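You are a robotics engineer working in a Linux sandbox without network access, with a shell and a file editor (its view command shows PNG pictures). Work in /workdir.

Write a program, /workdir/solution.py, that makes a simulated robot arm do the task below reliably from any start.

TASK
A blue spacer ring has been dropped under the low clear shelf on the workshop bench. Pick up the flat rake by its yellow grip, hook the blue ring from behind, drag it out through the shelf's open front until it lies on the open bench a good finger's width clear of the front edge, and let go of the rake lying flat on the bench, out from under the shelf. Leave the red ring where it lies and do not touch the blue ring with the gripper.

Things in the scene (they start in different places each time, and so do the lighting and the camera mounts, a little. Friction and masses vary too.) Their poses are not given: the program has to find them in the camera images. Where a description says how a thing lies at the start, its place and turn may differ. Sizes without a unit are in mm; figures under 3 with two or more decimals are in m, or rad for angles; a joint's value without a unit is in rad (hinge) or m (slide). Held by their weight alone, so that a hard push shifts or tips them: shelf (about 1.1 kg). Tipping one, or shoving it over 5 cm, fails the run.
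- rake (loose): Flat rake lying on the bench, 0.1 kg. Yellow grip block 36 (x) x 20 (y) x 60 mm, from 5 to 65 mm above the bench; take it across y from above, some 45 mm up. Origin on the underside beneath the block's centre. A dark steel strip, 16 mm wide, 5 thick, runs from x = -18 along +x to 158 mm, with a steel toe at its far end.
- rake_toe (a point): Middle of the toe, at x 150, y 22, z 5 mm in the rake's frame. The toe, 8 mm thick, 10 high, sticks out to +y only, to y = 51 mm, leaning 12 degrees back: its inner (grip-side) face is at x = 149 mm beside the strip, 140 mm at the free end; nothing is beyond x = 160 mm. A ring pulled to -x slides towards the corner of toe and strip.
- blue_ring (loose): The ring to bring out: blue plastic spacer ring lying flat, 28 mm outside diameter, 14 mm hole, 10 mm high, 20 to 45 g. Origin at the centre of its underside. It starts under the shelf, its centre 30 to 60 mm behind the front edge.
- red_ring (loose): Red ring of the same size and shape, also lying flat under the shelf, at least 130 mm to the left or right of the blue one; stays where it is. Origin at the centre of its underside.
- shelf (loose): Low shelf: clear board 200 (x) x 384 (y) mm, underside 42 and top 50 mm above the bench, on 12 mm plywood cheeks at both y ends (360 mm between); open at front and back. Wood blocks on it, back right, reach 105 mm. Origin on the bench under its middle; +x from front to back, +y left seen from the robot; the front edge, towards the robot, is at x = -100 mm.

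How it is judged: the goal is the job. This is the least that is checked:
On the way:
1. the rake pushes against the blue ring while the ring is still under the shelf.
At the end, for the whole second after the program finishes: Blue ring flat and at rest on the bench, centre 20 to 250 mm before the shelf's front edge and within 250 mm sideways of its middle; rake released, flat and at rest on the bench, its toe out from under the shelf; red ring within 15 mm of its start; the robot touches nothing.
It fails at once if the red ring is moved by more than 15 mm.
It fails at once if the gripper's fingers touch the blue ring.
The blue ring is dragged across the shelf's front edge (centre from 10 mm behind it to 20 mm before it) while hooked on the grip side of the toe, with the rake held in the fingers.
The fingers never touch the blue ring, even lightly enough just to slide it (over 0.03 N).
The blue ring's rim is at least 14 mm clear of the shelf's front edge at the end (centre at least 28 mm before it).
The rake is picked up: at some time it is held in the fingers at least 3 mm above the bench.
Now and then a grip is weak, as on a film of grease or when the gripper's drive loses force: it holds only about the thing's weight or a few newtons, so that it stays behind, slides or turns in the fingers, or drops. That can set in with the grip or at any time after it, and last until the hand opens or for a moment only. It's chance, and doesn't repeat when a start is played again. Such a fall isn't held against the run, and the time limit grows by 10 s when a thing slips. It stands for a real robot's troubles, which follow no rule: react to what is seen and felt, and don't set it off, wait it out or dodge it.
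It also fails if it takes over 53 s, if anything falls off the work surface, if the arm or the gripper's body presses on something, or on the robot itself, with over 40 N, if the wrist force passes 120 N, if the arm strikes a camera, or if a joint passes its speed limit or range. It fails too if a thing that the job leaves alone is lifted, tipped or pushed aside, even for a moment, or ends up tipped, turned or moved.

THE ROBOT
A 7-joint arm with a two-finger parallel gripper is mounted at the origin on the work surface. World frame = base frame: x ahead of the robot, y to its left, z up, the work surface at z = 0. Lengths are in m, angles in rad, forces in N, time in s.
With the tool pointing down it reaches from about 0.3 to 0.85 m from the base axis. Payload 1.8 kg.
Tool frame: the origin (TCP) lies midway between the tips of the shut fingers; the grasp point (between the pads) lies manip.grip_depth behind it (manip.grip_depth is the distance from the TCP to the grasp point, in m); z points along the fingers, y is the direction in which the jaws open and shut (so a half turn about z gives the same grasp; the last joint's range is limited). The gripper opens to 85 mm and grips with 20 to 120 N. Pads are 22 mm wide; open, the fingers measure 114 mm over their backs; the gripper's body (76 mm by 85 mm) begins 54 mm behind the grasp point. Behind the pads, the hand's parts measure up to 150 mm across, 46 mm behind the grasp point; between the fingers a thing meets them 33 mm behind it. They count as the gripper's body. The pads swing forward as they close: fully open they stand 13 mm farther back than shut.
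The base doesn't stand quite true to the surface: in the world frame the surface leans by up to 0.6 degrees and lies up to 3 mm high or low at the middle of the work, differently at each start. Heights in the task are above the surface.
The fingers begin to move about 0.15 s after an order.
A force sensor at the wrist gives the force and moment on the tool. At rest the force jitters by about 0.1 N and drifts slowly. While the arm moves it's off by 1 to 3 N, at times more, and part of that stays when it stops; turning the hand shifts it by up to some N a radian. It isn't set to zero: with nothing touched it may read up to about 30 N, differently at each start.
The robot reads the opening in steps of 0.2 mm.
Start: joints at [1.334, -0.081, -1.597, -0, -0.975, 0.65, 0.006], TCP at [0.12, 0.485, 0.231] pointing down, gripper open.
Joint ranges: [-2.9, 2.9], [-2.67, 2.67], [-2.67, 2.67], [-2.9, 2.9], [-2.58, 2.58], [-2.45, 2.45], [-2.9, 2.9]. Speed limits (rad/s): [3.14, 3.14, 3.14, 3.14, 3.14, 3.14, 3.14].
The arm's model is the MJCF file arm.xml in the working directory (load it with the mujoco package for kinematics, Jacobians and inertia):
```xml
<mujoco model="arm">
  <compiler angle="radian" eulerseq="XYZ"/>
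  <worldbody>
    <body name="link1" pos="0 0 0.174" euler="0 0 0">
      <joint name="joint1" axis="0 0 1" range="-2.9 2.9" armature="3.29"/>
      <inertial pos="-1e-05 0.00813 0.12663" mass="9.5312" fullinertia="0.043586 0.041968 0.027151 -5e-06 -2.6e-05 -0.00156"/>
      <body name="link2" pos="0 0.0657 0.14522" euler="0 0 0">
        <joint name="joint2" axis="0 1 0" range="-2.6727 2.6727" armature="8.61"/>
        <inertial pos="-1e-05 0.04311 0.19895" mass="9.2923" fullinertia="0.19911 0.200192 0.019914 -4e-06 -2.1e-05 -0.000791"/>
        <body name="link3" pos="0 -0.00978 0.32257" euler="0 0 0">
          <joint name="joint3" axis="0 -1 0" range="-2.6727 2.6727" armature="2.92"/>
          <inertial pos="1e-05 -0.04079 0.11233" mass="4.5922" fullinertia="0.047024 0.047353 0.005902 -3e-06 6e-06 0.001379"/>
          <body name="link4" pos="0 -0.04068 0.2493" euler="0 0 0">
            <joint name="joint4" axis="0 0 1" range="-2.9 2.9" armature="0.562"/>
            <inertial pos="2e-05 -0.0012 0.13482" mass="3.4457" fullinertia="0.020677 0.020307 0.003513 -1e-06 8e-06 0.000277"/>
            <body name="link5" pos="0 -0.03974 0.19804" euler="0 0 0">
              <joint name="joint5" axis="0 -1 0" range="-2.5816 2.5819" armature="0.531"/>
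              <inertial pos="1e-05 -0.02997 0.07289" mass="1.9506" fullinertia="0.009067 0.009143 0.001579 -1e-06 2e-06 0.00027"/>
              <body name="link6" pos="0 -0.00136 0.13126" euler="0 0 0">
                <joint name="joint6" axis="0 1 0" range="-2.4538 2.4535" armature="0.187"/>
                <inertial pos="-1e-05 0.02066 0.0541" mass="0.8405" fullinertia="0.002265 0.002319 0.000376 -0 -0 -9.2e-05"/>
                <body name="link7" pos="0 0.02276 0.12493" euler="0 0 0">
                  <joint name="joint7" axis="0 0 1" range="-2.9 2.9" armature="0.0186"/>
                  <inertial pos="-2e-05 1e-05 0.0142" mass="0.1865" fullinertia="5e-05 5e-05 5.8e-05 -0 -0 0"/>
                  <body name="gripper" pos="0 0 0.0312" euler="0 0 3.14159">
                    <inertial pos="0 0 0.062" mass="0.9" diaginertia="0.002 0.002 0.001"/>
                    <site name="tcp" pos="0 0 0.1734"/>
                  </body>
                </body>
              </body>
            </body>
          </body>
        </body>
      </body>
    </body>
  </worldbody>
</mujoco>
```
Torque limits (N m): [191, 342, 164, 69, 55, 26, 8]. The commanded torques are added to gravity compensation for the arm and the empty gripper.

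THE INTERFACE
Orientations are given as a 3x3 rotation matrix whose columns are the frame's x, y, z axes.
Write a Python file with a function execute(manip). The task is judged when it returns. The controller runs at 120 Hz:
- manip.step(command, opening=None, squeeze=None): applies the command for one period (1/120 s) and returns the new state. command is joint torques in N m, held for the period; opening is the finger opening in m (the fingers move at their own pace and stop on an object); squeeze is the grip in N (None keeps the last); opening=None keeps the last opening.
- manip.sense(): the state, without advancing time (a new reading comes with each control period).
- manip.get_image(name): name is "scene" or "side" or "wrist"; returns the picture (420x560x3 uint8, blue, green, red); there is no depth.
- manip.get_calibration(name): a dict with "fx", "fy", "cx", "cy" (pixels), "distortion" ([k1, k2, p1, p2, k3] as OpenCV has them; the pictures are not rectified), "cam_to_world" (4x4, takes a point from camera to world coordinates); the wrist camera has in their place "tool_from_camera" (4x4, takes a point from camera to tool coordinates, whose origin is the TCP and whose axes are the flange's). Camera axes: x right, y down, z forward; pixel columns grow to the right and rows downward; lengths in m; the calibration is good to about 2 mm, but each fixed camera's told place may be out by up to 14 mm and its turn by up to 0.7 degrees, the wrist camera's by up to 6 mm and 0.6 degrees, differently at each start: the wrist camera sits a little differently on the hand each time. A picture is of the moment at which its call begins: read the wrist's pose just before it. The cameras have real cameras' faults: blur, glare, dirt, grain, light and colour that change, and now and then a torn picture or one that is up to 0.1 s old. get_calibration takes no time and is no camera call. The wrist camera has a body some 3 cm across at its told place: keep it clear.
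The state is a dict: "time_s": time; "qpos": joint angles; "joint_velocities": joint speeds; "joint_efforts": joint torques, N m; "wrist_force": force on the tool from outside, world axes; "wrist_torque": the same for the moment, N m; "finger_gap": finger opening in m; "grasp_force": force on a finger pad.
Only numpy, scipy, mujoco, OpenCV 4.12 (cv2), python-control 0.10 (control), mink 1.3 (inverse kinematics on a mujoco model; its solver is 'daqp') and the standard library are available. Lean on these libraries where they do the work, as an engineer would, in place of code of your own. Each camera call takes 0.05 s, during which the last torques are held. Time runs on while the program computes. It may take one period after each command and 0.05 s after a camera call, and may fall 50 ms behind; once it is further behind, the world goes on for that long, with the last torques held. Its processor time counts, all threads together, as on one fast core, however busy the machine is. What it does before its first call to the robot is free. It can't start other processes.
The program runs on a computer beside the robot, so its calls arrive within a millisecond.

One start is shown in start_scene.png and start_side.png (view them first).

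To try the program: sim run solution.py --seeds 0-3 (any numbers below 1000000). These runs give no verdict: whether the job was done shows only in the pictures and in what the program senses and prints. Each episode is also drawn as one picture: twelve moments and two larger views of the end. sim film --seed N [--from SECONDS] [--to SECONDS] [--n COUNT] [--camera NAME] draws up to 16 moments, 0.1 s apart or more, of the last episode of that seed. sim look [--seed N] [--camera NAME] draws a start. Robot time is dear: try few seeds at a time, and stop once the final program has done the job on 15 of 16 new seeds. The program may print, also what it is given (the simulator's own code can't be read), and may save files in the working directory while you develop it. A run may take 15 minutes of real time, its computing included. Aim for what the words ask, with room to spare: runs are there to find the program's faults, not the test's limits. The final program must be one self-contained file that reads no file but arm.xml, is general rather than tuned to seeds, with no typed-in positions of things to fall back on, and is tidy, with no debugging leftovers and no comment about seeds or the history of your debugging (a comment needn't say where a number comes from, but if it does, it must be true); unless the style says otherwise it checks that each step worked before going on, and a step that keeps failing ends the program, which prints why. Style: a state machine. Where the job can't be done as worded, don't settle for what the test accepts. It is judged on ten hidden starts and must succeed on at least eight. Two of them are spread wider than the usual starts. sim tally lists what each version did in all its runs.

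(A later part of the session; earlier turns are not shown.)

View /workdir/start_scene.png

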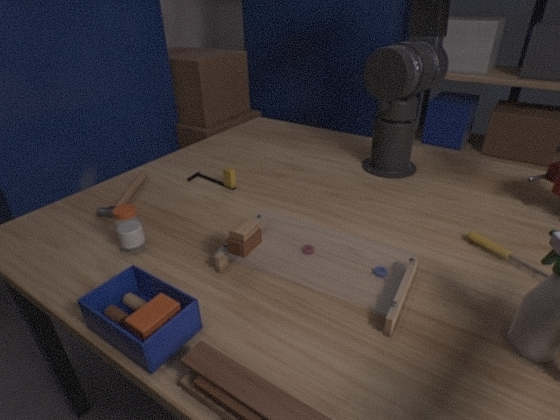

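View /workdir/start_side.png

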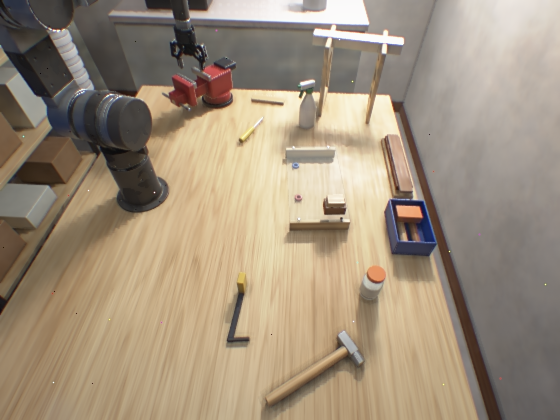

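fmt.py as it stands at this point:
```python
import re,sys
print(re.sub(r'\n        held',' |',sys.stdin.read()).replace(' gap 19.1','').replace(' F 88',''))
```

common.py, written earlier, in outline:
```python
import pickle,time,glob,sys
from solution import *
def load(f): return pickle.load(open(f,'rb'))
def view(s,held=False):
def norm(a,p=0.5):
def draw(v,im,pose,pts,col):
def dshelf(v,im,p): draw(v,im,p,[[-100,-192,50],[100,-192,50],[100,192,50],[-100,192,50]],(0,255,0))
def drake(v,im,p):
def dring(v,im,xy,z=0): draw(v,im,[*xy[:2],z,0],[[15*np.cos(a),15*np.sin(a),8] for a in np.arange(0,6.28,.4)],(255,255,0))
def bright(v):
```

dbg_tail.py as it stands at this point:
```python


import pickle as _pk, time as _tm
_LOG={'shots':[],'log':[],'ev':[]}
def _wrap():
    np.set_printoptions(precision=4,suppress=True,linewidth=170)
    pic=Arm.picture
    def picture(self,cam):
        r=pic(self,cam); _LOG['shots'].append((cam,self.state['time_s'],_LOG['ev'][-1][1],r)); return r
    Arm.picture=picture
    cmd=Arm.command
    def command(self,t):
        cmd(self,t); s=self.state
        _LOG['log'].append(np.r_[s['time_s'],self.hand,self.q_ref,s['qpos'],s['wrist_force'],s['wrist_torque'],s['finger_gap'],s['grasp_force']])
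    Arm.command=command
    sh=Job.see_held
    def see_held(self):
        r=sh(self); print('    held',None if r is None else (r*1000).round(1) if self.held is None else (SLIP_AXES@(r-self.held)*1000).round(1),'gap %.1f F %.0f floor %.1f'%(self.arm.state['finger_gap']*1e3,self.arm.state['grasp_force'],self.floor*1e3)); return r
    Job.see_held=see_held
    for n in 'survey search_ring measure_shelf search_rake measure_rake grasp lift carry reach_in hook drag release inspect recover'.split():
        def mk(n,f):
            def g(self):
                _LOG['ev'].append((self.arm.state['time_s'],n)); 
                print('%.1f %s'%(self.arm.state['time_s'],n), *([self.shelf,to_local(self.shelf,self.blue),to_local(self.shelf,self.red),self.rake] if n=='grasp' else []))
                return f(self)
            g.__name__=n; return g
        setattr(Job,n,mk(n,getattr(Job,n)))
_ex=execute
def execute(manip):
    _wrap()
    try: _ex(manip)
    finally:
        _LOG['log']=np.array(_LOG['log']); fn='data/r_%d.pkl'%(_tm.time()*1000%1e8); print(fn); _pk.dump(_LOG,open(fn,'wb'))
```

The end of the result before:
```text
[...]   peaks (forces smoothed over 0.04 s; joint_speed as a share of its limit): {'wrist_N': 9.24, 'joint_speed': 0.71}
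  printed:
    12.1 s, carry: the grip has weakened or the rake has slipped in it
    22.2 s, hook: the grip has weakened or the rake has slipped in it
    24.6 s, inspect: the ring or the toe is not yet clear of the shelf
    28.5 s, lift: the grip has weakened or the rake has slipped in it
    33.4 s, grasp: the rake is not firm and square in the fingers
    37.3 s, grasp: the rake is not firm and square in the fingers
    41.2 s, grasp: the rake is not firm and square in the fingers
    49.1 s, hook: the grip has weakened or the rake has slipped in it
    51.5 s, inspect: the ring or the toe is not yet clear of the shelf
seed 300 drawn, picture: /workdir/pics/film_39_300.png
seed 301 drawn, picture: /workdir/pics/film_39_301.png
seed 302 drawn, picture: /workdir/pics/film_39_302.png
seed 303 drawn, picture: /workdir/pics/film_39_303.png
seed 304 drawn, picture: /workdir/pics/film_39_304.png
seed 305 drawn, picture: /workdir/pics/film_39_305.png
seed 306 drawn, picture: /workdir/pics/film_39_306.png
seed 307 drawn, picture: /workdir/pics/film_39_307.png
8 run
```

```bash
cd /workdir; cat solution.py dbg_tail.py | sed 's/,to_local(self.shelf,self.red)//' > dbg.py; sim run dbg.py --seeds 301,305,307 | python fmt.py
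```

```text
seed 301: ran (30.34 s, 0.71 s of it while the program computed)
  peaks (forces smoothed over 0.04 s; joint_speed as a share of its limit): {'wrist_N': 7.63, 'joint_speed': 0.71}
  printed:
    0.0 survey
    0.1 measure_shelf
    3.0 measure_rake
    6.0 grasp [ 0.6132  0.0011 -0.0048  0.1007] [-0.0446 -0.0408] [ 0.4842 -0.4297  0.      1.7321] | [ 0.4  1.3 -8. ] gap 18.9 floor 27.3
    8.2 lift | [ 0.  -0.   0.5] gap 18.9 floor 27.3
    8.8 carry | [-1.5  0.4 -0.1] gap 18.9 floor 27.3 | [-1.9  0.6 -0.1] gap 18.9 floor 29.0 | [-1.9  0.6 -0.1] gap 18.9 floor 29.0
    13.5 s, carry: the grip has weakened or the rake has slipped in it
    13.5 recover
    15.4 measure_rake
    16.3 grasp [ 0.6132  0.0011 -0.0048  0.1007] [-0.0446 -0.0408] [ 0.3372 -0.145   0.      0.0852] | [ -4.9   1.2 -10.9] floor 27.3
    18.5 lift | [ 0.  -0.1  0. ] floor 27.3
    19.2 reach_in | [ 0.5 -0.   0.3] floor 27.3
    22.1 hook | [0.1 0.  0.2] floor 26.2
    23.7 drag | [ 0.1 -0.  -0. ] floor 26.2
    26.1 release
    27.7 inspect
    Done: the blue ring's centre is 55 mm and the toe 21 mm before the shelf's front edge.
    The red ring is seen 1 mm from its start.
    data/r_14870150.pkl
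seed 305: ran (28.91 s, 0.73 s of it while the program computed)
  peaks (forces smoothed over 0.04 s; joint_speed as a share of its limit): {'wrist_N': 6.65, 'joint_speed': 0.57}
  printed:
    0.0 survey
    0.1 measure_shelf
    2.8 measure_rake
    5.8 grasp [ 0.6893  0.046  -0.002   0.0142] [-0.0549  0.1028] [ 0.5725 -0.3889  0.      1.863 ] | [10.5  0.5  0.9] gap 18.9 F 89 floor 27.3
    8.0 lift | [-8.8  1.1 -1.9] gap 18.9 F 89 floor 27.3 | [-1.1  0.2 -0.1] gap 18.9 F 89 floor 27.3
    8.8 carry | [-7.5  1.2 -2.2] gap 18.9 F 89 floor 27.3 | [-7.5  1.3 -2.1] gap 18.9 F 89 floor 27.3
    12.5 s, carry: the grip has weakened or the rake has slipped in it
    12.5 recover
    14.2 measure_rake
    15.1 grasp [ 0.6893  0.046  -0.002   0.0142] [-0.0549  0.1028] [0.3927 0.036  0.     0.2273] | [ -5.8  -0.9 -13. ] floor 27.3
    17.3 lift | [ 0.  -0.1  0.1] floor 27.3
    17.9 reach_in | [-0.3 -0.5  0.3] floor 27.3
    20.8 hook | [-0.4 -0.4  0.2] floor 27.8
    22.4 drag | [ 0.1 -0.2 -0. ] floor 27.8
    24.6 release
    26.3 inspect
    Done: the blue ring's centre is 60 mm and the toe 19 mm before the shelf's front edge.
    The red ring is seen 2 mm from its start.
    data/r_14868854.pkl
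seed 307: ran (52.55 s, 1.5 s of it while the program computed)
  peaks (forces smoothed over 0.04 s; joint_speed as a share of its limit): {'wrist_N': 8.85, 'joint_speed': 0.71}
  printed:
    0.0 survey
    0.1 measure_shelf
    2.7 search_rake
    4.8 measure_rake
    6.4 grasp [0.649  0.0143 0.0001 0.102 ] [-0.0449  0.1109] [ 0.4308 -0.235   0.     -1.656 ] | [-0.5 -5.   0.9] gap 19.7 F 37 floor 27.3
    8.6 lift
    8.8 s, lift: the grip has given way
    8.8 recover
    10.0 measure_rake
    10.9 grasp [0.649  0.0143 0.0001 0.102 ] [-0.0449  0.1109] [ 0.4267 -0.2346  0.     -1.6441] | [-0.7 -4.4  0.2] floor 27.3
    13.1 lift | [-0.5  0.   2. ] floor 27.3
    13.7 carry | [-0.2  4.4 -0.2] F 87 floor 27.3 | [-0.1  4.5 -0.3] F 87 floor 27.3
    16.5 s, carry: the grip has weakened or the rake has slipped in it
    16.5 recover
    18.3 measure_rake
    19.2 grasp [0.649  0.0143 0.0001 0.102 ] [-0.0449  0.1109] [0.3595 0.0032 0.     0.2322] | None F 87 floor 27.3
    21.4 s, grasp: the rake is not firm and square in the fingers
    21.4 recover
    22.2 measure_rake
    23.1 grasp [0.649  0.0143 0.0001 0.102 ] [-0.0449  0.1109] [ 0.3618 -0.0037  0.      0.3046] | [-4.8 -4.2 -9.1] F 87 floor 27.3
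    25.3 lift | [ 0.   0.  -0.1] F 87 floor 27.3
    25.9 reach_in | [ 0.2 -0.2  0. ] F 87 floor 27.3
    28.8 hook | None F 87 floor 26.8 | None F 87 floor 26.8
    30.5 s, hook: the grip has weakened or the rake has slipped in it
    30.5 recover
    31.7 inspect
    32.9 s, inspect: the ring or the toe is not yet clear of the shelf
    32.9 measure_rake
    33.9 grasp [0.6495 0.0148 0.0003 0.1042] [-0.0457  0.1109] [0.4891 0.0801 0.     0.169 ] | [-4.8 -4.2 -8.8] F 87 floor 27.3
    36.1 lift | [ 0.   0.1 -6.8] F 87 floor 27.3 | [-0.3  0.  -6.5] F 87 floor 27.3
    36.8 s, lift: the grip has weakened or the rake has slipped in it
    36.8 recover
    38.7 measure_rake
    39.6 grasp [0.6495 0.0148 0.0003 0.1042] [-0.0457  0.1109] [0.4897 0.0729 0.     0.2302] | [-4.4 -3.9 -9.1] F 87 floor 27.3
    41.8 lift | [ 0.1  0.2 -3.7] F 87 floor 27.3 | [-0.   0.1 -0.1] F 87 floor 27.3
    42.5 reach_in | [ 0.2  0.2 -7.3] F 86 floor 27.3 | [ 0.   0.2 -0.1] F 86 floor 27.3
    44.2 hook | [ 0.2  0.  -4.9] F 86 floor 27.7 | [ 0.   0.1 -0.1] F 86 floor 27.7
    45.9 drag | None F 87 floor 27.7 | [0.2 0.  0.2] F 87 floor 27.7
    48.3 release
    49.9 inspect
    Done: the blue ring's centre is 59 mm and the toe 20 mm before the shelf's front edge.
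    data/r_14893066.pkl
seed 301 drawn, picture: /workdir/pics/film_42_301.png
seed 305 drawn, picture: /workdir/pics/film_42_305.png
seed 307 drawn, picture: /workdir/pics/film_42_307.png
3 run
```

```bash
cd /workdir; python - <<'EOF'
from common import *
I=[]
H=('grasp','lift','carry','reach_in','hook','drag')
for f,idx in (('14870150',[0,2,3]),('14868854',[0,1,3]),('14893066',[1,3,5,6,9,11,12,20])):
  S=[s for s in load(f'data/r_{f}.pkl')['shots'] if s[2] in H]
  for i in idx:
        v=view(S[i],True); p=find_held_rake(v); im=bright(v)
        if p is not None: drake(v,im,p)
        im=np.vstack([im,norm(v.channels['yellow'])[190:],norm(v.channels['blue'])[:230]])[:,200:440].copy(); cv2.putText(im,v.label,(5,18),0,.6,(255,255,255),2); I.append(im)
mont(I,'m1.png',7)
EOF
```

View /workdir/m1.png

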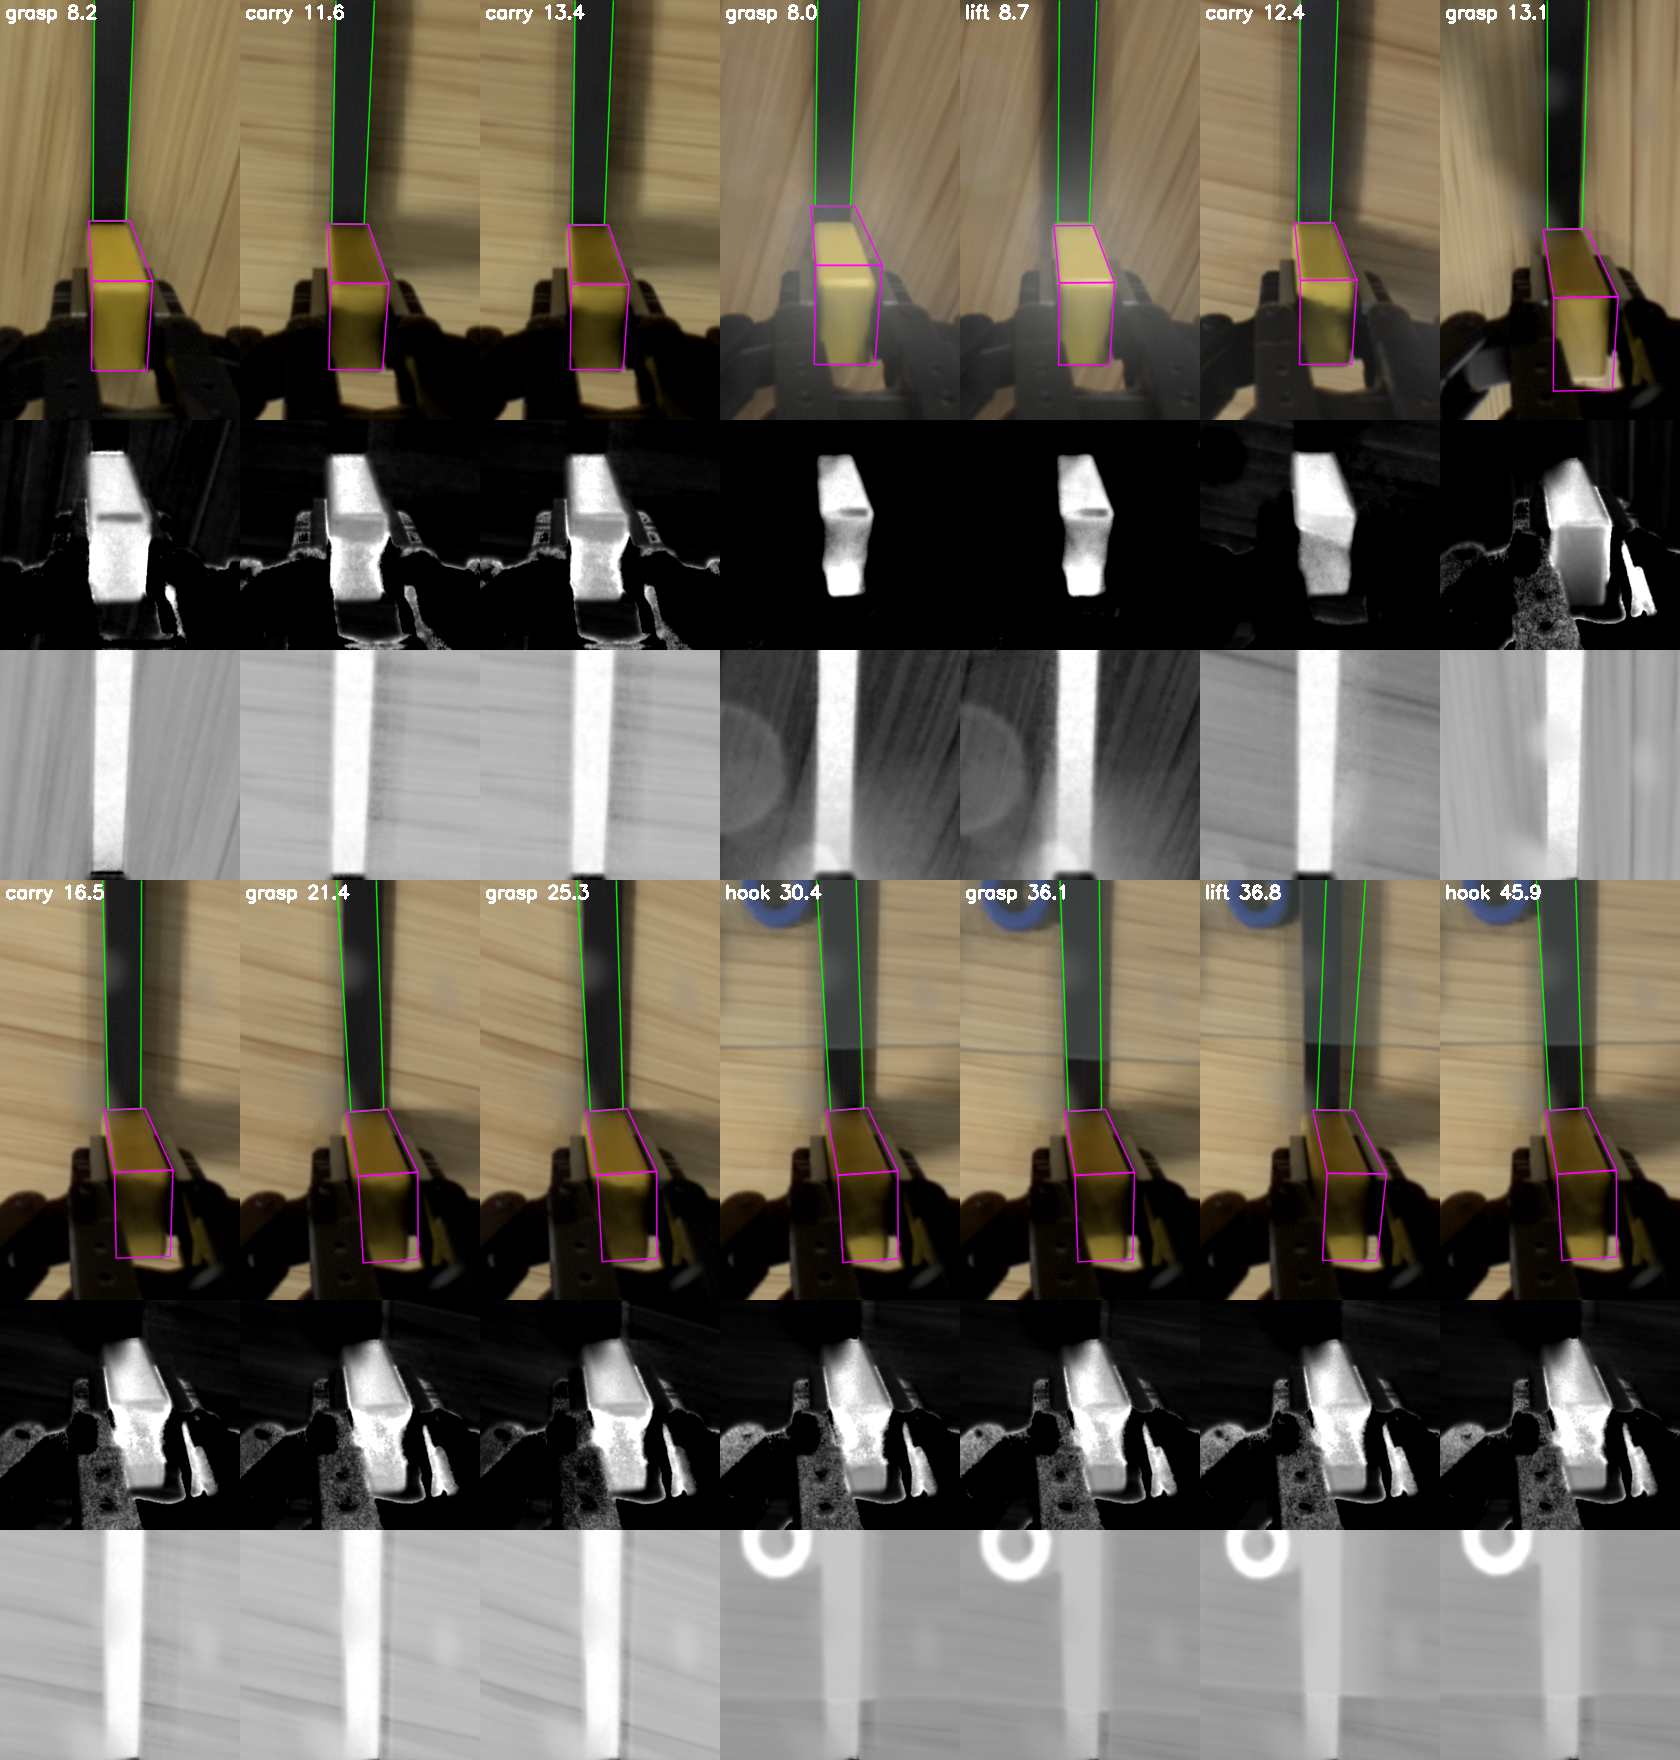

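```bash
cd /workdir; cat > t5.py <<'EOF'
from common import *
H=('grasp','lift','carry','reach_in','hook','drag')
def strip(d): return Outline(("blue",0.8,[edge([35,s*8,5],[95,s*8,5],s*np.array([0,d,0]),16) for s in (-1,1)]))
def end(ch,sc,x,z,y0,y1,ds): return Outline((ch,sc,[edge([x,y0,z],[x,y1,z],np.array([np.sign(x)*d,0,0]),8) for d in ds]))
S2,S1=strip(2),strip(1)
def meas(v,lin):
    p=S2.best(v,lattice([0],np.linspace(-.012,.012,25),[0],np.linspace(-.04,.04,5)))
    p,c=S1.refine(v,p,(0,.0005,0,.004))
    y=p[1]+.065*p[3]; out=[y]; cs=[c]
    for x,z,y0,y1 in ((18,5,-6,6),(-18,65,-5,3)):
        o=end('yellow',.25,x,z,y0,y1,(1,2.5,4,6))
        P=lattice(np.arange(-.02,.02,.0005),[y],[0],[0]); q=o.best(v,P); cs.append(o.contrast(v,q).item())
        if lin:
            o=end('lin',300,x,z,y0,y1,(.7,)); q=o.best(v,q+lattice(np.arange(-.0025,.0026,.00025),[0],[0],[0]))
        out.append(q[0])
    return np.array(out)*1e3,np.array(cs)
for f in sorted(glob.glob('data/r_*')):
  print(f); line=''
  for s in load(f)['shots']:
    if s[2] not in H: continue
    v=view(s,True); b,g,r=cv2.split(cv2.GaussianBlur(v.image.astype(np.float32),(0,0),.7)); m=np.minimum(g,r)
    k=np.median((m/(b+1))[::4,::4]); v.channels['lin']=m-k*b
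    a,c=meas(v,0); l,_=meas(v,1)
    if s[2]=='grasp':
        print(line); a0,l0=a,l; line='  %.0fs %s c%s:'%(s[1],a.round(1),c.round(2))
    else: line+=' [%.0f|%.1f %.1f|%.1f %.1f%s]'%(a[0]-a0[0],*(a-a0)[1:],*(l-l0)[1:],'' if c[1:].min()>.35 else ' c%.2f'%c[1:].min())
  print(line)
EOF
python t5.py | grep -v '^$'
```

```text
data/r_13951431.pkl
  8s [-1.1 -0.5  3. ] c[0.33 0.92 0.89]:
  12s [-1.  0.  3.] c[0.33 0.93 0.89]:
  15s [-0.9  0.   3. ] c[0.33 0.92 0.9 ]:
  19s [-0.8  0.   3. ] c[0.33 0.92 0.9 ]:
data/r_13959862.pkl
  8s [4.4 1.5 4.5] c[0.41 0.97 0.99]: [-0|0.0 0.0|0.2 0.0] [-0|0.0 0.0|0.2 0.0]
  14s [4.1 1.  4.5] c[0.42 0.97 0.99]: [-0|0.5 0.0|0.5 0.0] [-0|0.5 0.0|0.5 0.2]
  20s [4.1 1.5 4.5] c[0.44 0.98 0.99]: [-0|0.0 0.0|0.0 0.2] [-0|0.0 0.0|0.0 0.2]
  25s [4.4 1.5 4.5] c[0.43 0.97 0.99]: [-0|0.0 0.0|0.0 0.0] [-0|0.0 0.0|-0.5 0.2]
data/r_14038498.pkl
  8s [-1.1 -0.5  3. ] c[0.33 0.92 0.89]: [-0|0.5 0.0|0.3 0.0] [0|1.0 -0.5|-0.2 -0.3] [0|1.0 -1.0|-0.2 -0.8] [0|0.5 -0.5|-0.2 -0.3] [0|1.0 -0.5|-0.2 -0.3] [0|1.0 -1.0|-0.2 -0.5]
data/r_14039044.pkl
  8s [4.4 1.5 4.5] c[0.41 0.97 0.99]: [-0|0.0 0.0|0.0 0.0] [-1|0.0 -1.5|0.2 -0.8] [-1|0.0 -1.5|-0.2 -0.8] [-1|0.0 -1.5|0.2 -0.8] [-0|0.0 -1.5|-0.2 -0.8] [-0|0.0 -2.0|-0.2 -0.5]
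data/r_14053113.pkl
  9s [3.  1.  1.5] c[0.3  0.8  0.74]: [0|0.0 0.0|0.0 -0.2] [-3|-1.5 3.0|-2.3 3.0] [-3|-1.0 3.0|-2.0 3.0]
  18s [-1. -4. -4.] c[0.35 0.97 0.95]: [-0|1.0 0.0|-0.2 -0.5] [0|-2.5 0.0|-3.0 -0.3] [0|-1.5 0.0|-3.0 -0.3]
  24s [-0.7 -3.5 -3.5] c[0.33 0.93 0.95]: [0|0.0 0.0|0.7 0.0] [0|0.5 0.0|1.0 -0.3] [0|-0.5 0.0|0.5 0.0] [0|1.0 0.0|0.5 -0.5] [0|0.0 0.0|1.0 -0.3] [0|0.5 0.0|1.0 -0.3]
data/r_14063487.pkl
  8s [2.  1.5 7. ] c[0.33 0.95 0.82]: [-1|0.0 0.0|0.0 0.2] [-1|0.0 1.0|0.2 0.3]
  14s [ 1.6 -0.5  4.5] c[0.33 0.95 0.83]: [-1|0.0 0.5|0.0 0.0] [-1|0.0 0.0|0.5 0.0]
  19s [ 1.  -0.5  4.5] c[0.34 0.96 0.82]: [-1|0.0 0.0|0.0 0.0] [0|0.0 -0.5|1.0 -0.5] [0|0.0 -0.5|1.0 -0.5]
  30s [ 1.6 -1.   5. ] c[0.31 0.99 0.89]: [0|0.0 0.0|0.2 0.0] [0|0.0 0.0|0.5 0.0] [0|0.0 0.0|0.5 0.0] [0|0.0 0.0|0.5 0.0] [0|0.0 0.0|0.5 0.0]
  41s [ 1.9 -1.5  0. ] c[0.29 0.98 0.74]: [0|-0.5 0.0|0.2 0.0] [0|-0.5 0.0|0.2 0.0] [0|0.0 0.0|-0.2 0.0] [-0|0.0 1.0|0.2 -0.7]
data/r_14416355.pkl
  6s [2.7 0.  4. ] c[0.37 0.98 0.95]: [0|0.0 0.0|0.0 -0.3] [-0|-0.5 1.0|-0.0 0.3] [-0|-0.5 1.0|-0.0 0.3] [-0|0.0 0.0|0.0 -0.3] [-0|0.0 0.0|0.0 -0.3] [-0|-0.5 0.5|-0.0 0.2]
data/r_14418079.pkl
  7s [2.5 0.5 8. ] c[0.25 0.89 0.93]: [-0|-0.5 0.0|-0.0 0.0] [-0|1.5 -0.5|0.3 -0.5] [-0|1.5 -0.5|0.3 -0.5] [-0|1.0 0.0|0.3 -0.5] [-0|1.0 0.0|0.0 -0.5] [-0|1.5 -0.5|0.3 -0.5]
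data/r_14418804.pkl
  8s [-0.3  3.   4.5] c[0.23 0.97 0.94]: [1|1.0 0.0|0.3 0.0] [2|-1.0 1.0|-0.5 0.0] [1|-1.0 1.0|-0.5 0.0] [1|-1.0 1.0|-0.5 -0.2] [1|-1.0 1.0|-0.0 -0.2] [1|-1.0 1.0|-0.5 0.0]
data/r_14419001.pkl
  7s [2.6 0.5 4.5] c[0.36 0.96 0.92]: [-0|0.5 0.0|0.0 0.0] [-0|0.0 0.0|0.0 0.2] [-0|0.0 0.0|-0.2 0.5] [-0|0.0 0.0|0.0 0.0] [-0|0.5 -0.5|0.3 0.0] [-0|0.0 0.0|0.0 0.2]
data/r_14489142.pkl
  8s [ 2.5  4.  10. ] c[0.24 0.97 0.98]: [-1|0.0 0.0|-0.7 0.0] [-1|-0.5 -0.5|-0.0 -0.5] [-1|-0.5 -0.5|-0.3 -0.5] [-1|0.0 -0.5|-0.2 -0.5] [-1|-0.5 -0.5|-0.3 -0.2] [-1|-0.5 -0.5|-0.3 -0.5]
data/r_14489411.pkl
  7s [3.9 0.5 7.5] c[0.35 0.91 0.89]: [0|0.0 0.0|0.0 0.0] [1|-1.0 -0.5|-0.0 -0.3] [1|-1.0 -0.5|-0.0 -0.5] [0|-0.5 -0.5|-0.0 -0.5] [0|-0.5 -0.5|0.5 -0.8] [0|-1.0 -0.5|-0.0 -0.5]
data/r_14489555.pkl
  8s [2.2 0.  3. ] c[0.23 0.95 0.93]: [0|0.0 0.0|-0.2 0.0] [-0|-0.5 0.5|-0.3 0.0] [-0|-0.5 0.5|-0.3 0.0] [-0|-1.0 1.0|-0.3 0.3] [-0|-1.0 1.0|-0.3 0.3] [-0|-0.5 0.5|-0.3 -0.2]
data/r_14489624.pkl
  7s [ 0.2 -3.   3. ] c[0.3  0.91 0.8 ]: [-0|0.5 0.0|-0.5 0.0] [0|0.5 -0.5|0.0 -0.5] [0|0.5 0.0|0.0 -0.5] [0|0.5 0.0|0.0 -0.5] [-0|0.5 -0.5|0.0 -0.5] [-0|0.0 0.0|0.0 -0.5]
data/r_14509737.pkl
  6s [ 3.3 -1.5  1. ] c[0.36 0.99 0.83]: [0|0.0 0.0|0.0 -0.2] [1|0.0 0.5|-0.2 0.0] [1|-0.5 0.5|-0.0 0.0] [0|-0.5 0.0|-0.0 -0.2] [-0|0.0 0.0|0.0 -0.2] [-0|0.0 0.5|0.0 -0.2]
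data/r_14510664.pkl
  7s [2.3 1.  7. ] c[0.37 0.96 0.95]: [-0|0.0 0.0|0.0 0.0] [0|-0.5 0.0|-0.0 -0.2] [0|-0.5 0.0|-0.5 -0.2] [-0|0.0 0.0|0.0 -0.2] [-0|0.5 0.0|-0.2 -0.2] [0|0.0 -0.5|0.2 -0.3]
data/r_14512881.pkl
  9s [ 4. -3. -1.] c[0.25 0.98 0.86]: [0|-0.5 0.0|-0.0 0.2] [-1|0.5 -4.5|-0.5 -5.3] [-0|0.5 1.0|-1.5 0.0] [-1|0.5 -1.0|-1.0 -0.3] [0|0.5 0.0|-1.5 0.2] [0|0.5 -1.0|-0.5 -0.0] [-1|0.5 -4.5|-0.5 -5.3] [-0|0.5 -0.5|-0.5 -0.0]
data/r_14518019.pkl
  8s [ 3.  -0.5  4. ] c[0.33 1.   0.97]:
  12s [2.2 0.  4.5] c[0.34 1.   0.97]: [-0|-0.5 0.0|-0.0 0.0] [0|-0.5 0.0|-0.0 -0.2] [0|-1.0 0.0|-0.0 -0.2] [0|-0.5 0.0|-0.0 -0.2] [0|-1.0 0.0|-0.3 -0.2] [0|-0.5 0.0|-0.0 -0.2]
data/r_14589017.pkl
  6s [-1.8 -5.  19.5] c[0.22 0.81 0.28]: [0|1.0 0.0|0.0 -0.7 c0.29] [0|9.5 -4.0|6.3 -6.8] [0|9.5 -4.0|6.5 -6.8]
  15s [-0.9 -1.5  2. ] c[0.28 0.98 0.93]: [0|0.0 0.0|0.0 -0.2] [-0|0.0 0.0|-0.5 -0.2] [-0|0.0 0.0|-0.5 -0.2] [2|-18.5 -3.0|-15.3 -2.0 c0.04] [2|-18.5 -2.5|-18.5 -2.0 c0.06]
  27s [-1.5 -2.   2. ] c[0.26 0.98 0.94]:
  32s [-1.4 -2.   2. ] c[0.27 0.99 0.94]: [-0|0.0 0.0|0.0 0.0] [-0|0.0 0.0|0.0 0.0] [-0|0.0 0.0|0.0 0.0] [-0|0.0 -0.5|0.2 -0.3]
data/r_14593975.pkl
  10s [1.6 2.5 6.5] c[0.35 0.91 0.94]: [0|0.0 0.0|0.0 0.0] [-5|13.5 -15.0|14.8 -12.5 c0.03] [-16|17.0 -11.5|19.0 -10.8 c0.05]
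  22s [1.3 2.  5. ] c[0.29 0.96 0.96]: [0|0.0 0.0|0.2 0.0] [-0|-0.5 0.0|-0.0 -0.2] [-0|-0.5 0.0|-0.0 0.0] [0|-1.0 1.0|0.5 0.0] [0|-0.5 0.5|-0.0 0.0] [16|-9.5 8.0|-8.3 10.3 c0.03] [17|-9.0 14.0|-8.0 11.8 c0.04]
  39s [ 1.2 -2.   2.5] c[0.39 0.95 0.98]: [0|0.0 0.5|0.0 0.0] [0|0.0 0.0|0.0 0.0] [0|0.0 0.5|0.2 0.0] [-0|0.0 0.5|0.0 0.0]
data/r_14641644.pkl
  6s [ 3.1 -2.   0. ] c[0.38 0.98 0.99]: [0|0.0 0.0|0.0 0.0]
  13s [2.9 0.  2.5] c[0.4  0.97 0.99]: [0|0.0 0.0|0.0 0.0] [0|-6.0 3.0|-6.8 2.3] [0|-6.0 3.0|-6.5 2.5]
  22s [ 2.9 -1.   0.5] c[0.31 0.98 0.99]: [0|0.0 0.0|0.0 0.0] [0|0.0 0.0|0.0 0.0] [-0|0.0 0.5|0.0 0.0]
  33s [ 2.3 -1.   1. ] c[0.37 0.98 1.  ]: [-0|0.0 0.0|0.0 0.0] [0|0.0 0.0|0.0 0.0] [0|0.0 0.0|0.0 0.0] [-0|0.0 0.5|0.0 0.3]
data/r_14650381.pkl
  6s [-0.  -2.5  1.5] c[0.36 0.94 0.95]: [-0|0.0 0.0|0.5 0.0]
  13s [-0.2 -1.5  2. ] c[0.36 0.94 0.95]: [-0|0.0 0.5|0.0 0.0] [-0|0.0 0.0|0.0 0.0] [-0|0.0 0.0|0.0 0.0] [9|-15.5 8.5|-15.8 9.3 c0.03] [9|-15.5 8.5|-15.3 9.5 c0.04]
  25s [-0.3 -1.   2.5] c[0.38 0.94 0.96]:
  31s [-0.2 -0.5  3. ] c[0.37 0.93 0.96]: [-0|0.0 0.0|0.0 0.2] [-0|0.0 0.0|0.2 0.2] [-0|0.0 0.0|0.2 0.2]
  41s [-0.  -1.   2.5] c[0.37 0.94 0.96]: [-0|0.0 0.0|0.0 0.0] [-0|0.0 0.0|0.0 0.0] [-0|0.0 0.0|0.0 0.0] [-0|0.0 0.0|0.0 0.0]
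data/r_14868854.pkl
  8s [0.3 0.5 9.5] c[0.24 0.35 0.65]: [0|0.0 0.0|0.2 0.0] [0|0.0 0.0|0.0 0.0] [-0|1.5 0.5|0.0 0.2] [-0|1.5 0.5|0.0 0.2]
  17s [ 0.4 -1.   6. ] c[0.27 0.94 0.85]: [0|0.0 -0.5|0.0 -0.0] [0|-0.5 -1.0|-0.0 -0.3] [0|-0.5 -1.0|-0.0 -0.3] [0|0.0 -0.5|0.0 -0.0] [-5|18.5 6.0|18.5 7.5 c0.06]
data/r_14870150.pkl
  8s [1.5 3.  7.5] c[0.26 0.99 0.97]: [1|0.0 0.0|-0.2 0.2] [1|-2.0 0.0|-0.5 0.0] [1|-2.0 0.0|-0.5 0.0] [1|-2.0 0.0|-1.0 0.0]
  19s [ 2.1 -1.   5. ] c[0.36 1.   0.98]: [0|0.0 0.0|0.0 0.2] [0|0.5 0.0|0.5 0.2] [0|0.5 0.0|0.0 0.2] [0|0.0 0.0|0.0 0.0] [-0|20.5 2.0|23.3 3.2 c0.05]
data/r_14893066.pkl
  9s [ -3. -16.  16.] c[0.24 0.63 0.34]:
  13s [ -2.2 -11.   18. ] c[0.23 0.58 0.32]: [-0|-2.5 0.0|-2.5 0.0 c0.31] [-1|8.5 -13.0|6.8 -12.0] [-1|8.0 -13.0|6.8 -11.8]
  21s [-2.5 -4.   3.5] c[0.25 0.73 0.8 ]:
  25s [-2.6 -3.   3.5] c[0.25 0.72 0.82]: [0|0.0 0.0|0.0 -0.2] [0|-11.0 0.0|-11.8 -0.2] [0|-11.0 0.0|-9.3 0.0] [0|-12.0 -0.5|-10.3 -0.3]
  36s [ -2.3 -13.5   3. ] c[0.17 0.72 0.77]: [-0|-0.5 0.0|-0.0 0.0] [-0|0.0 0.0|0.5 0.0]
  42s [-2.2 -3.5  3. ] c[0.17 0.71 0.81]: [0|-10.0 0.0|-9.3 0.0] [0|-10.5 0.5|-9.8 0.0] [0|-10.5 0.5|-12.8 0.0] [0|-9.5 0.5|-11.3 0.0] [0|-11.0 0.5|-12.5 0.0] [-0|-11.0 0.5|-12.8 0.0] [0|0.0 1.0|-0.5 0.0] [0|0.0 0.5|0.0 0.0] [-13|-16.5 -23.0|-20.8 -26.0 c0.00]
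```

```bash
cd /workdir; sed -i "s/if s\[2\] not in H: continue/if s[2] not in H or s[0]!='wrist': continue/; s/o=end('yellow',.25,/o=end('grip',1.0,/; s/    a,c=meas(v,0)/    y=v.channels['yellow']; v.channels['grip']=np.tanh((y-y.min())\/SC); a,c=meas(v,0)/; s/^S2,S1/SC=float(sys.argv[1]);S2,S1/; s/>.35 else/>.3 else/" t5.py
python t5.py 0.2 | grep -v '^$' | sed -E 's/\[-?[0-9]+\|[^|]*\|/[/g' | tail -n +12
python - <<'EOF'
from common import *
I=[]
H=('grasp','lift','carry','reach_in','hook','drag')
for f,idx in (('14589017',[0,1]),('14893066',[0,1,2]),('14512881',[2,7])):
  S=[s for s in load(f'data/r_{f}.pkl')['shots'] if s[2] in H]
  for i in idx:
        v=view(S[i],True); y=v.channels['yellow']; im=np.vstack([bright(v)[190:],norm(np.tanh((y-y.min())/.2))[190:]])[:,200:440].copy(); I.append(im)
mont(I,'m1.png',7)
EOF
```

View /workdir/m1.png

```text
  8s [-1.1  0.   2.5] c[0.33 0.74 0.7 ]: [0.2 0.0] [-0.2 -0.3] [-0.2 -0.8] [-0.2 -0.3] [-0.2 -0.3] [-0.2 -0.5]
data/r_14039044.pkl
  8s [4.4 1.5 4. ] c[0.41 0.76 0.71]: [0.0 0.0] [0.2 -0.8] [-0.2 -0.8] [0.2 -0.8] [-0.2 -0.8] [-0.2 -0.5]
data/r_14053113.pkl
  9s [3. 1. 1.] c[0.3  0.68 0.6 ]: [0.0 -0.2] [-2.3 3.0] [-2.0 3.0]
  18s [-1.  -3.5 -4.5] c[0.35 0.74 0.7 ]: [-0.2 -0.5] [-3.0 -0.3] [-3.0 -0.3]
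  24s [-0.7 -3.  -4.5] c[0.33 0.72 0.72]: [0.7 0.0] [1.0 -0.3] [0.5 0.0] [0.5 -0.5] [1.0 -0.3] [1.0 -0.3]
data/r_14063487.pkl
  8s [2.  1.5 6.5] c[0.33 0.75 0.56]: [0.0 0.2] [0.2 0.2]
  14s [1.6 0.  0.5] c[0.33 0.75 0.57]: [0.0 -0.5] [0.5 3.5]
  19s [1. 0. 0.] c[0.34 0.75 0.55]: [0.0 3.5] [1.0 -0.2] [1.0 -0.2]
  30s [ 1.6 -0.5  0. ] c[0.31 0.76 0.54]: [0.2 0.2] [0.5 0.0] [0.5 0.2] [0.5 0.2] [0.5 0.2]
  41s [ 1.9 -1.5  0. ] c[0.29 0.76 0.59]: [0.2 0.0] [0.2 0.0] [-0.2 0.0] [0.3 -0.7]
data/r_14416355.pkl
  6s [2.7 0.5 3. ] c[0.37 0.76 0.72]: [0.0 -0.3] [-0.0 0.3] [-0.0 0.3] [0.0 -0.3] [0.0 -0.3] [-0.0 0.3]
data/r_14418079.pkl
  7s [2.5 1.  7.5] c[0.25 0.73 0.65]: [0.0 0.0] [0.3 -0.5] [0.3 -0.5] [0.3 -0.5] [0.0 -0.5] [0.3 -0.5]
data/r_14418804.pkl
  8s [-0.3  4.   3.5] c[0.23 0.72 0.54]: [0.2 0.0] [-0.5 0.0] [-0.5 0.0] [-0.5 -0.2] [-0.0 -0.2] [-0.5 0.0]
data/r_14419001.pkl
  7s [2.6 1.  3.5] c[0.36 0.75 0.65]: [0.0 0.0] [-0.0 0.3] [-0.3 0.5] [0.0 0.0] [0.2 0.0] [-0.0 0.3]
data/r_14489142.pkl
  8s [2.5 4.  9.5] c[0.24 0.76 0.72]: [-0.7 0.0] [0.0 -0.5] [-0.2 -0.5] [-0.2 -0.5] [-0.2 -0.2] [-0.2 -0.5]
data/r_14489411.pkl
  7s [3.9 0.5 7.5] c[0.35 0.74 0.73]: [0.0 0.0] [-0.0 -0.3] [-0.0 -0.5] [0.0 -0.5] [0.5 -0.8] [-0.0 -0.5]
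data/r_14489555.pkl
  8s [2.2 0.  2. ] c[0.23 0.75 0.71]: [-0.2 0.0] [-0.3 0.0] [-0.3 0.0] [-0.3 0.3] [-0.3 0.3] [-0.3 -0.2]
data/r_14489624.pkl
  7s [ 0.2 -2.5 -3. ] c[0.3  0.73 0.53]: [-0.5 2.2] [0.0 5.0] [0.0 5.0] [0.0 0.2] [0.0 0.2] [0.0 5.0]
data/r_14509737.pkl
  6s [ 3.3 -1.5  1. ] c[0.36 0.76 0.53]: [0.0 -0.3] [-0.2 0.0] [0.0 0.0] [0.0 -0.3] [0.0 -0.2] [0.0 -0.2]
data/r_14510664.pkl
  7s [2.3 1.5 6. ] c[0.37 0.7  0.61]: [0.0 0.0] [-0.0 -0.2] [-0.5 -0.2] [0.0 -0.2] [-0.2 -0.2] [0.2 -0.2]
data/r_14512881.pkl
  9s [ 4. -3. -1.] c[0.25 0.76 0.47]: [0.0 0.2] [-0.5 -5.3] [-0.7 -5.8 c0.14] [-1.0 -2.8 c0.15] [-1.2 -5.3 c0.18] [-0.5 -4.8] [-0.5 -5.3] [-0.5 -0.3 c0.18]
data/r_14518019.pkl
  8s [3.  0.  3.5] c[0.33 0.76 0.64]:
  12s [2.2 0.  4. ] c[0.34 0.76 0.67]: [0.0 -0.0] [0.0 -0.2] [0.0 -0.2] [-0.0 -0.3] [-0.3 -0.3] [0.0 -0.3]
data/r_14589017.pkl
  6s [-1.8 -4.5 16.5] c[0.22 0.69 0.25]: [0.0 1.5 c0.25] [6.3 0.7] [6.5 0.7]
  15s [-0.9 -1.   1. ] c[0.28 0.75 0.62]: [-0.0 -0.2] [-0.5 -0.2] [-0.5 -0.3] [-15.3 -2.0 c0.04] [-18.5 -2.0 c0.06]
  27s [-1.5 -1.5  1. ] c[0.26 0.76 0.63]:
  32s [-1.4 -1.5  1. ] c[0.27 0.76 0.62]: [-0.0 0.0] [0.0 0.0] [0.0 0.0] [0.2 -0.2]
data/r_14593975.pkl
  10s [1.6 2.5 5.5] c[0.35 0.74 0.7 ]: [0.0 0.0] [14.8 -12.5 c0.04] [19.0 -10.8 c0.07]
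  22s [1.3 2.  4. ] c[0.29 0.75 0.69]: [0.2 0.0] [-0.0 -0.2] [-0.0 0.0] [0.5 0.0] [-0.0 0.0] [-8.3 10.3 c0.04] [-8.0 11.8 c0.04]
  39s [ 1.2 -2.   2. ] c[0.39 0.75 0.58]: [0.0 0.0] [0.0 0.0] [0.2 0.0] [0.0 0.0]
data/r_14641644.pkl
  6s [ 3.1 -1.5 -0.5] c[0.38 0.76 0.7 ]: [0.0 0.0]
  13s [2.9 0.5 2. ] c[0.4  0.76 0.75]: [0.0 0.0] [-6.8 2.3] [-6.5 2.5]
  22s [ 2.9 -1.   0. ] c[0.31 0.76 0.67]: [0.0 0.0] [0.0 0.0] [0.0 0.0]
  33s [ 2.3 -1.   0.5] c[0.37 0.76 0.76]: [0.0 0.0] [0.0 0.0] [0.0 0.0] [0.0 0.3]
data/r_14650381.pkl
  6s [-0.  -2.5  1. ] c[0.36 0.75 0.75]: [0.5 0.0]
  13s [-0.2 -1.   2. ] c[0.36 0.75 0.75]: [0.0 0.0] [0.0 -0.0] [0.0 -0.0] [-15.8 0.2 c0.04] [-15.3 0.5 c0.04]
  25s [-0.3 -1.   2. ] c[0.38 0.75 0.73]:
  31s [-0.2 -0.5  2.5] c[0.37 0.75 0.73]: [0.0 0.2] [0.2 0.2] [0.2 0.2]
  41s [-0. -1.  2.] c[0.37 0.75 0.73]: [0.0 0.0] [0.0 0.0] [0.0 0.0] [0.0 0.0]
data/r_14868854.pkl
  8s [0.3 0.5 9.5] c[0.24 0.4  0.62]: [0.2 0.0] [0.0 0.0] [0.0 0.2] [0.0 0.2]
  17s [ 0.4 -1.   5.5] c[0.27 0.75 0.67]: [0.0 0.0] [0.0 -0.3] [0.0 -0.3] [0.0 0.0]
data/r_14870150.pkl
  8s [1.5 3.5 6.5] c[0.26 0.75 0.67]: [-0.2 0.2] [-0.5 0.0] [-0.5 0.0] [-1.0 0.0]
  19s [ 2.1 -0.5  4. ] c[0.36 0.76 0.75]: [0.0 0.2] [0.5 0.2] [0.0 0.2] [0.0 0.0]
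data/r_14893066.pkl
  9s [-3.  -2.5  8. ] c[0.24 0.45 0.28]:
  13s [-2.2 -4.   8.5] c[0.23 0.44 0.26]: [0.0 -0.5 c0.27] [0.0 -1.8] [0.0 -1.5]
  21s [-2.5 -3.  -0.5] c[0.25 0.58 0.35]:
  25s [-2.6 -2.5 -0.5] c[0.25 0.59 0.32]: [-0.0 3.3] [0.5 3.0] [0.0 2.5] [0.5 2.5]
  36s [-2.3 -3.  -1. ] c[0.17 0.57 0.32]: [-0.0 2.2] [0.5 0.0 c0.29]
  42s [-2.2 -2.5 -0.5] c[0.17 0.57 0.28]: [0.0 3.8 c0.28] [0.0 3.8 c0.30] [-0.5 3.8 c0.26] [-0.5 2.7 c0.28] [-0.5 0.0 c0.27] [0.0 3.8 c0.25] [-0.5 0.2 c0.29] [0.0 2.7 c0.26]
```

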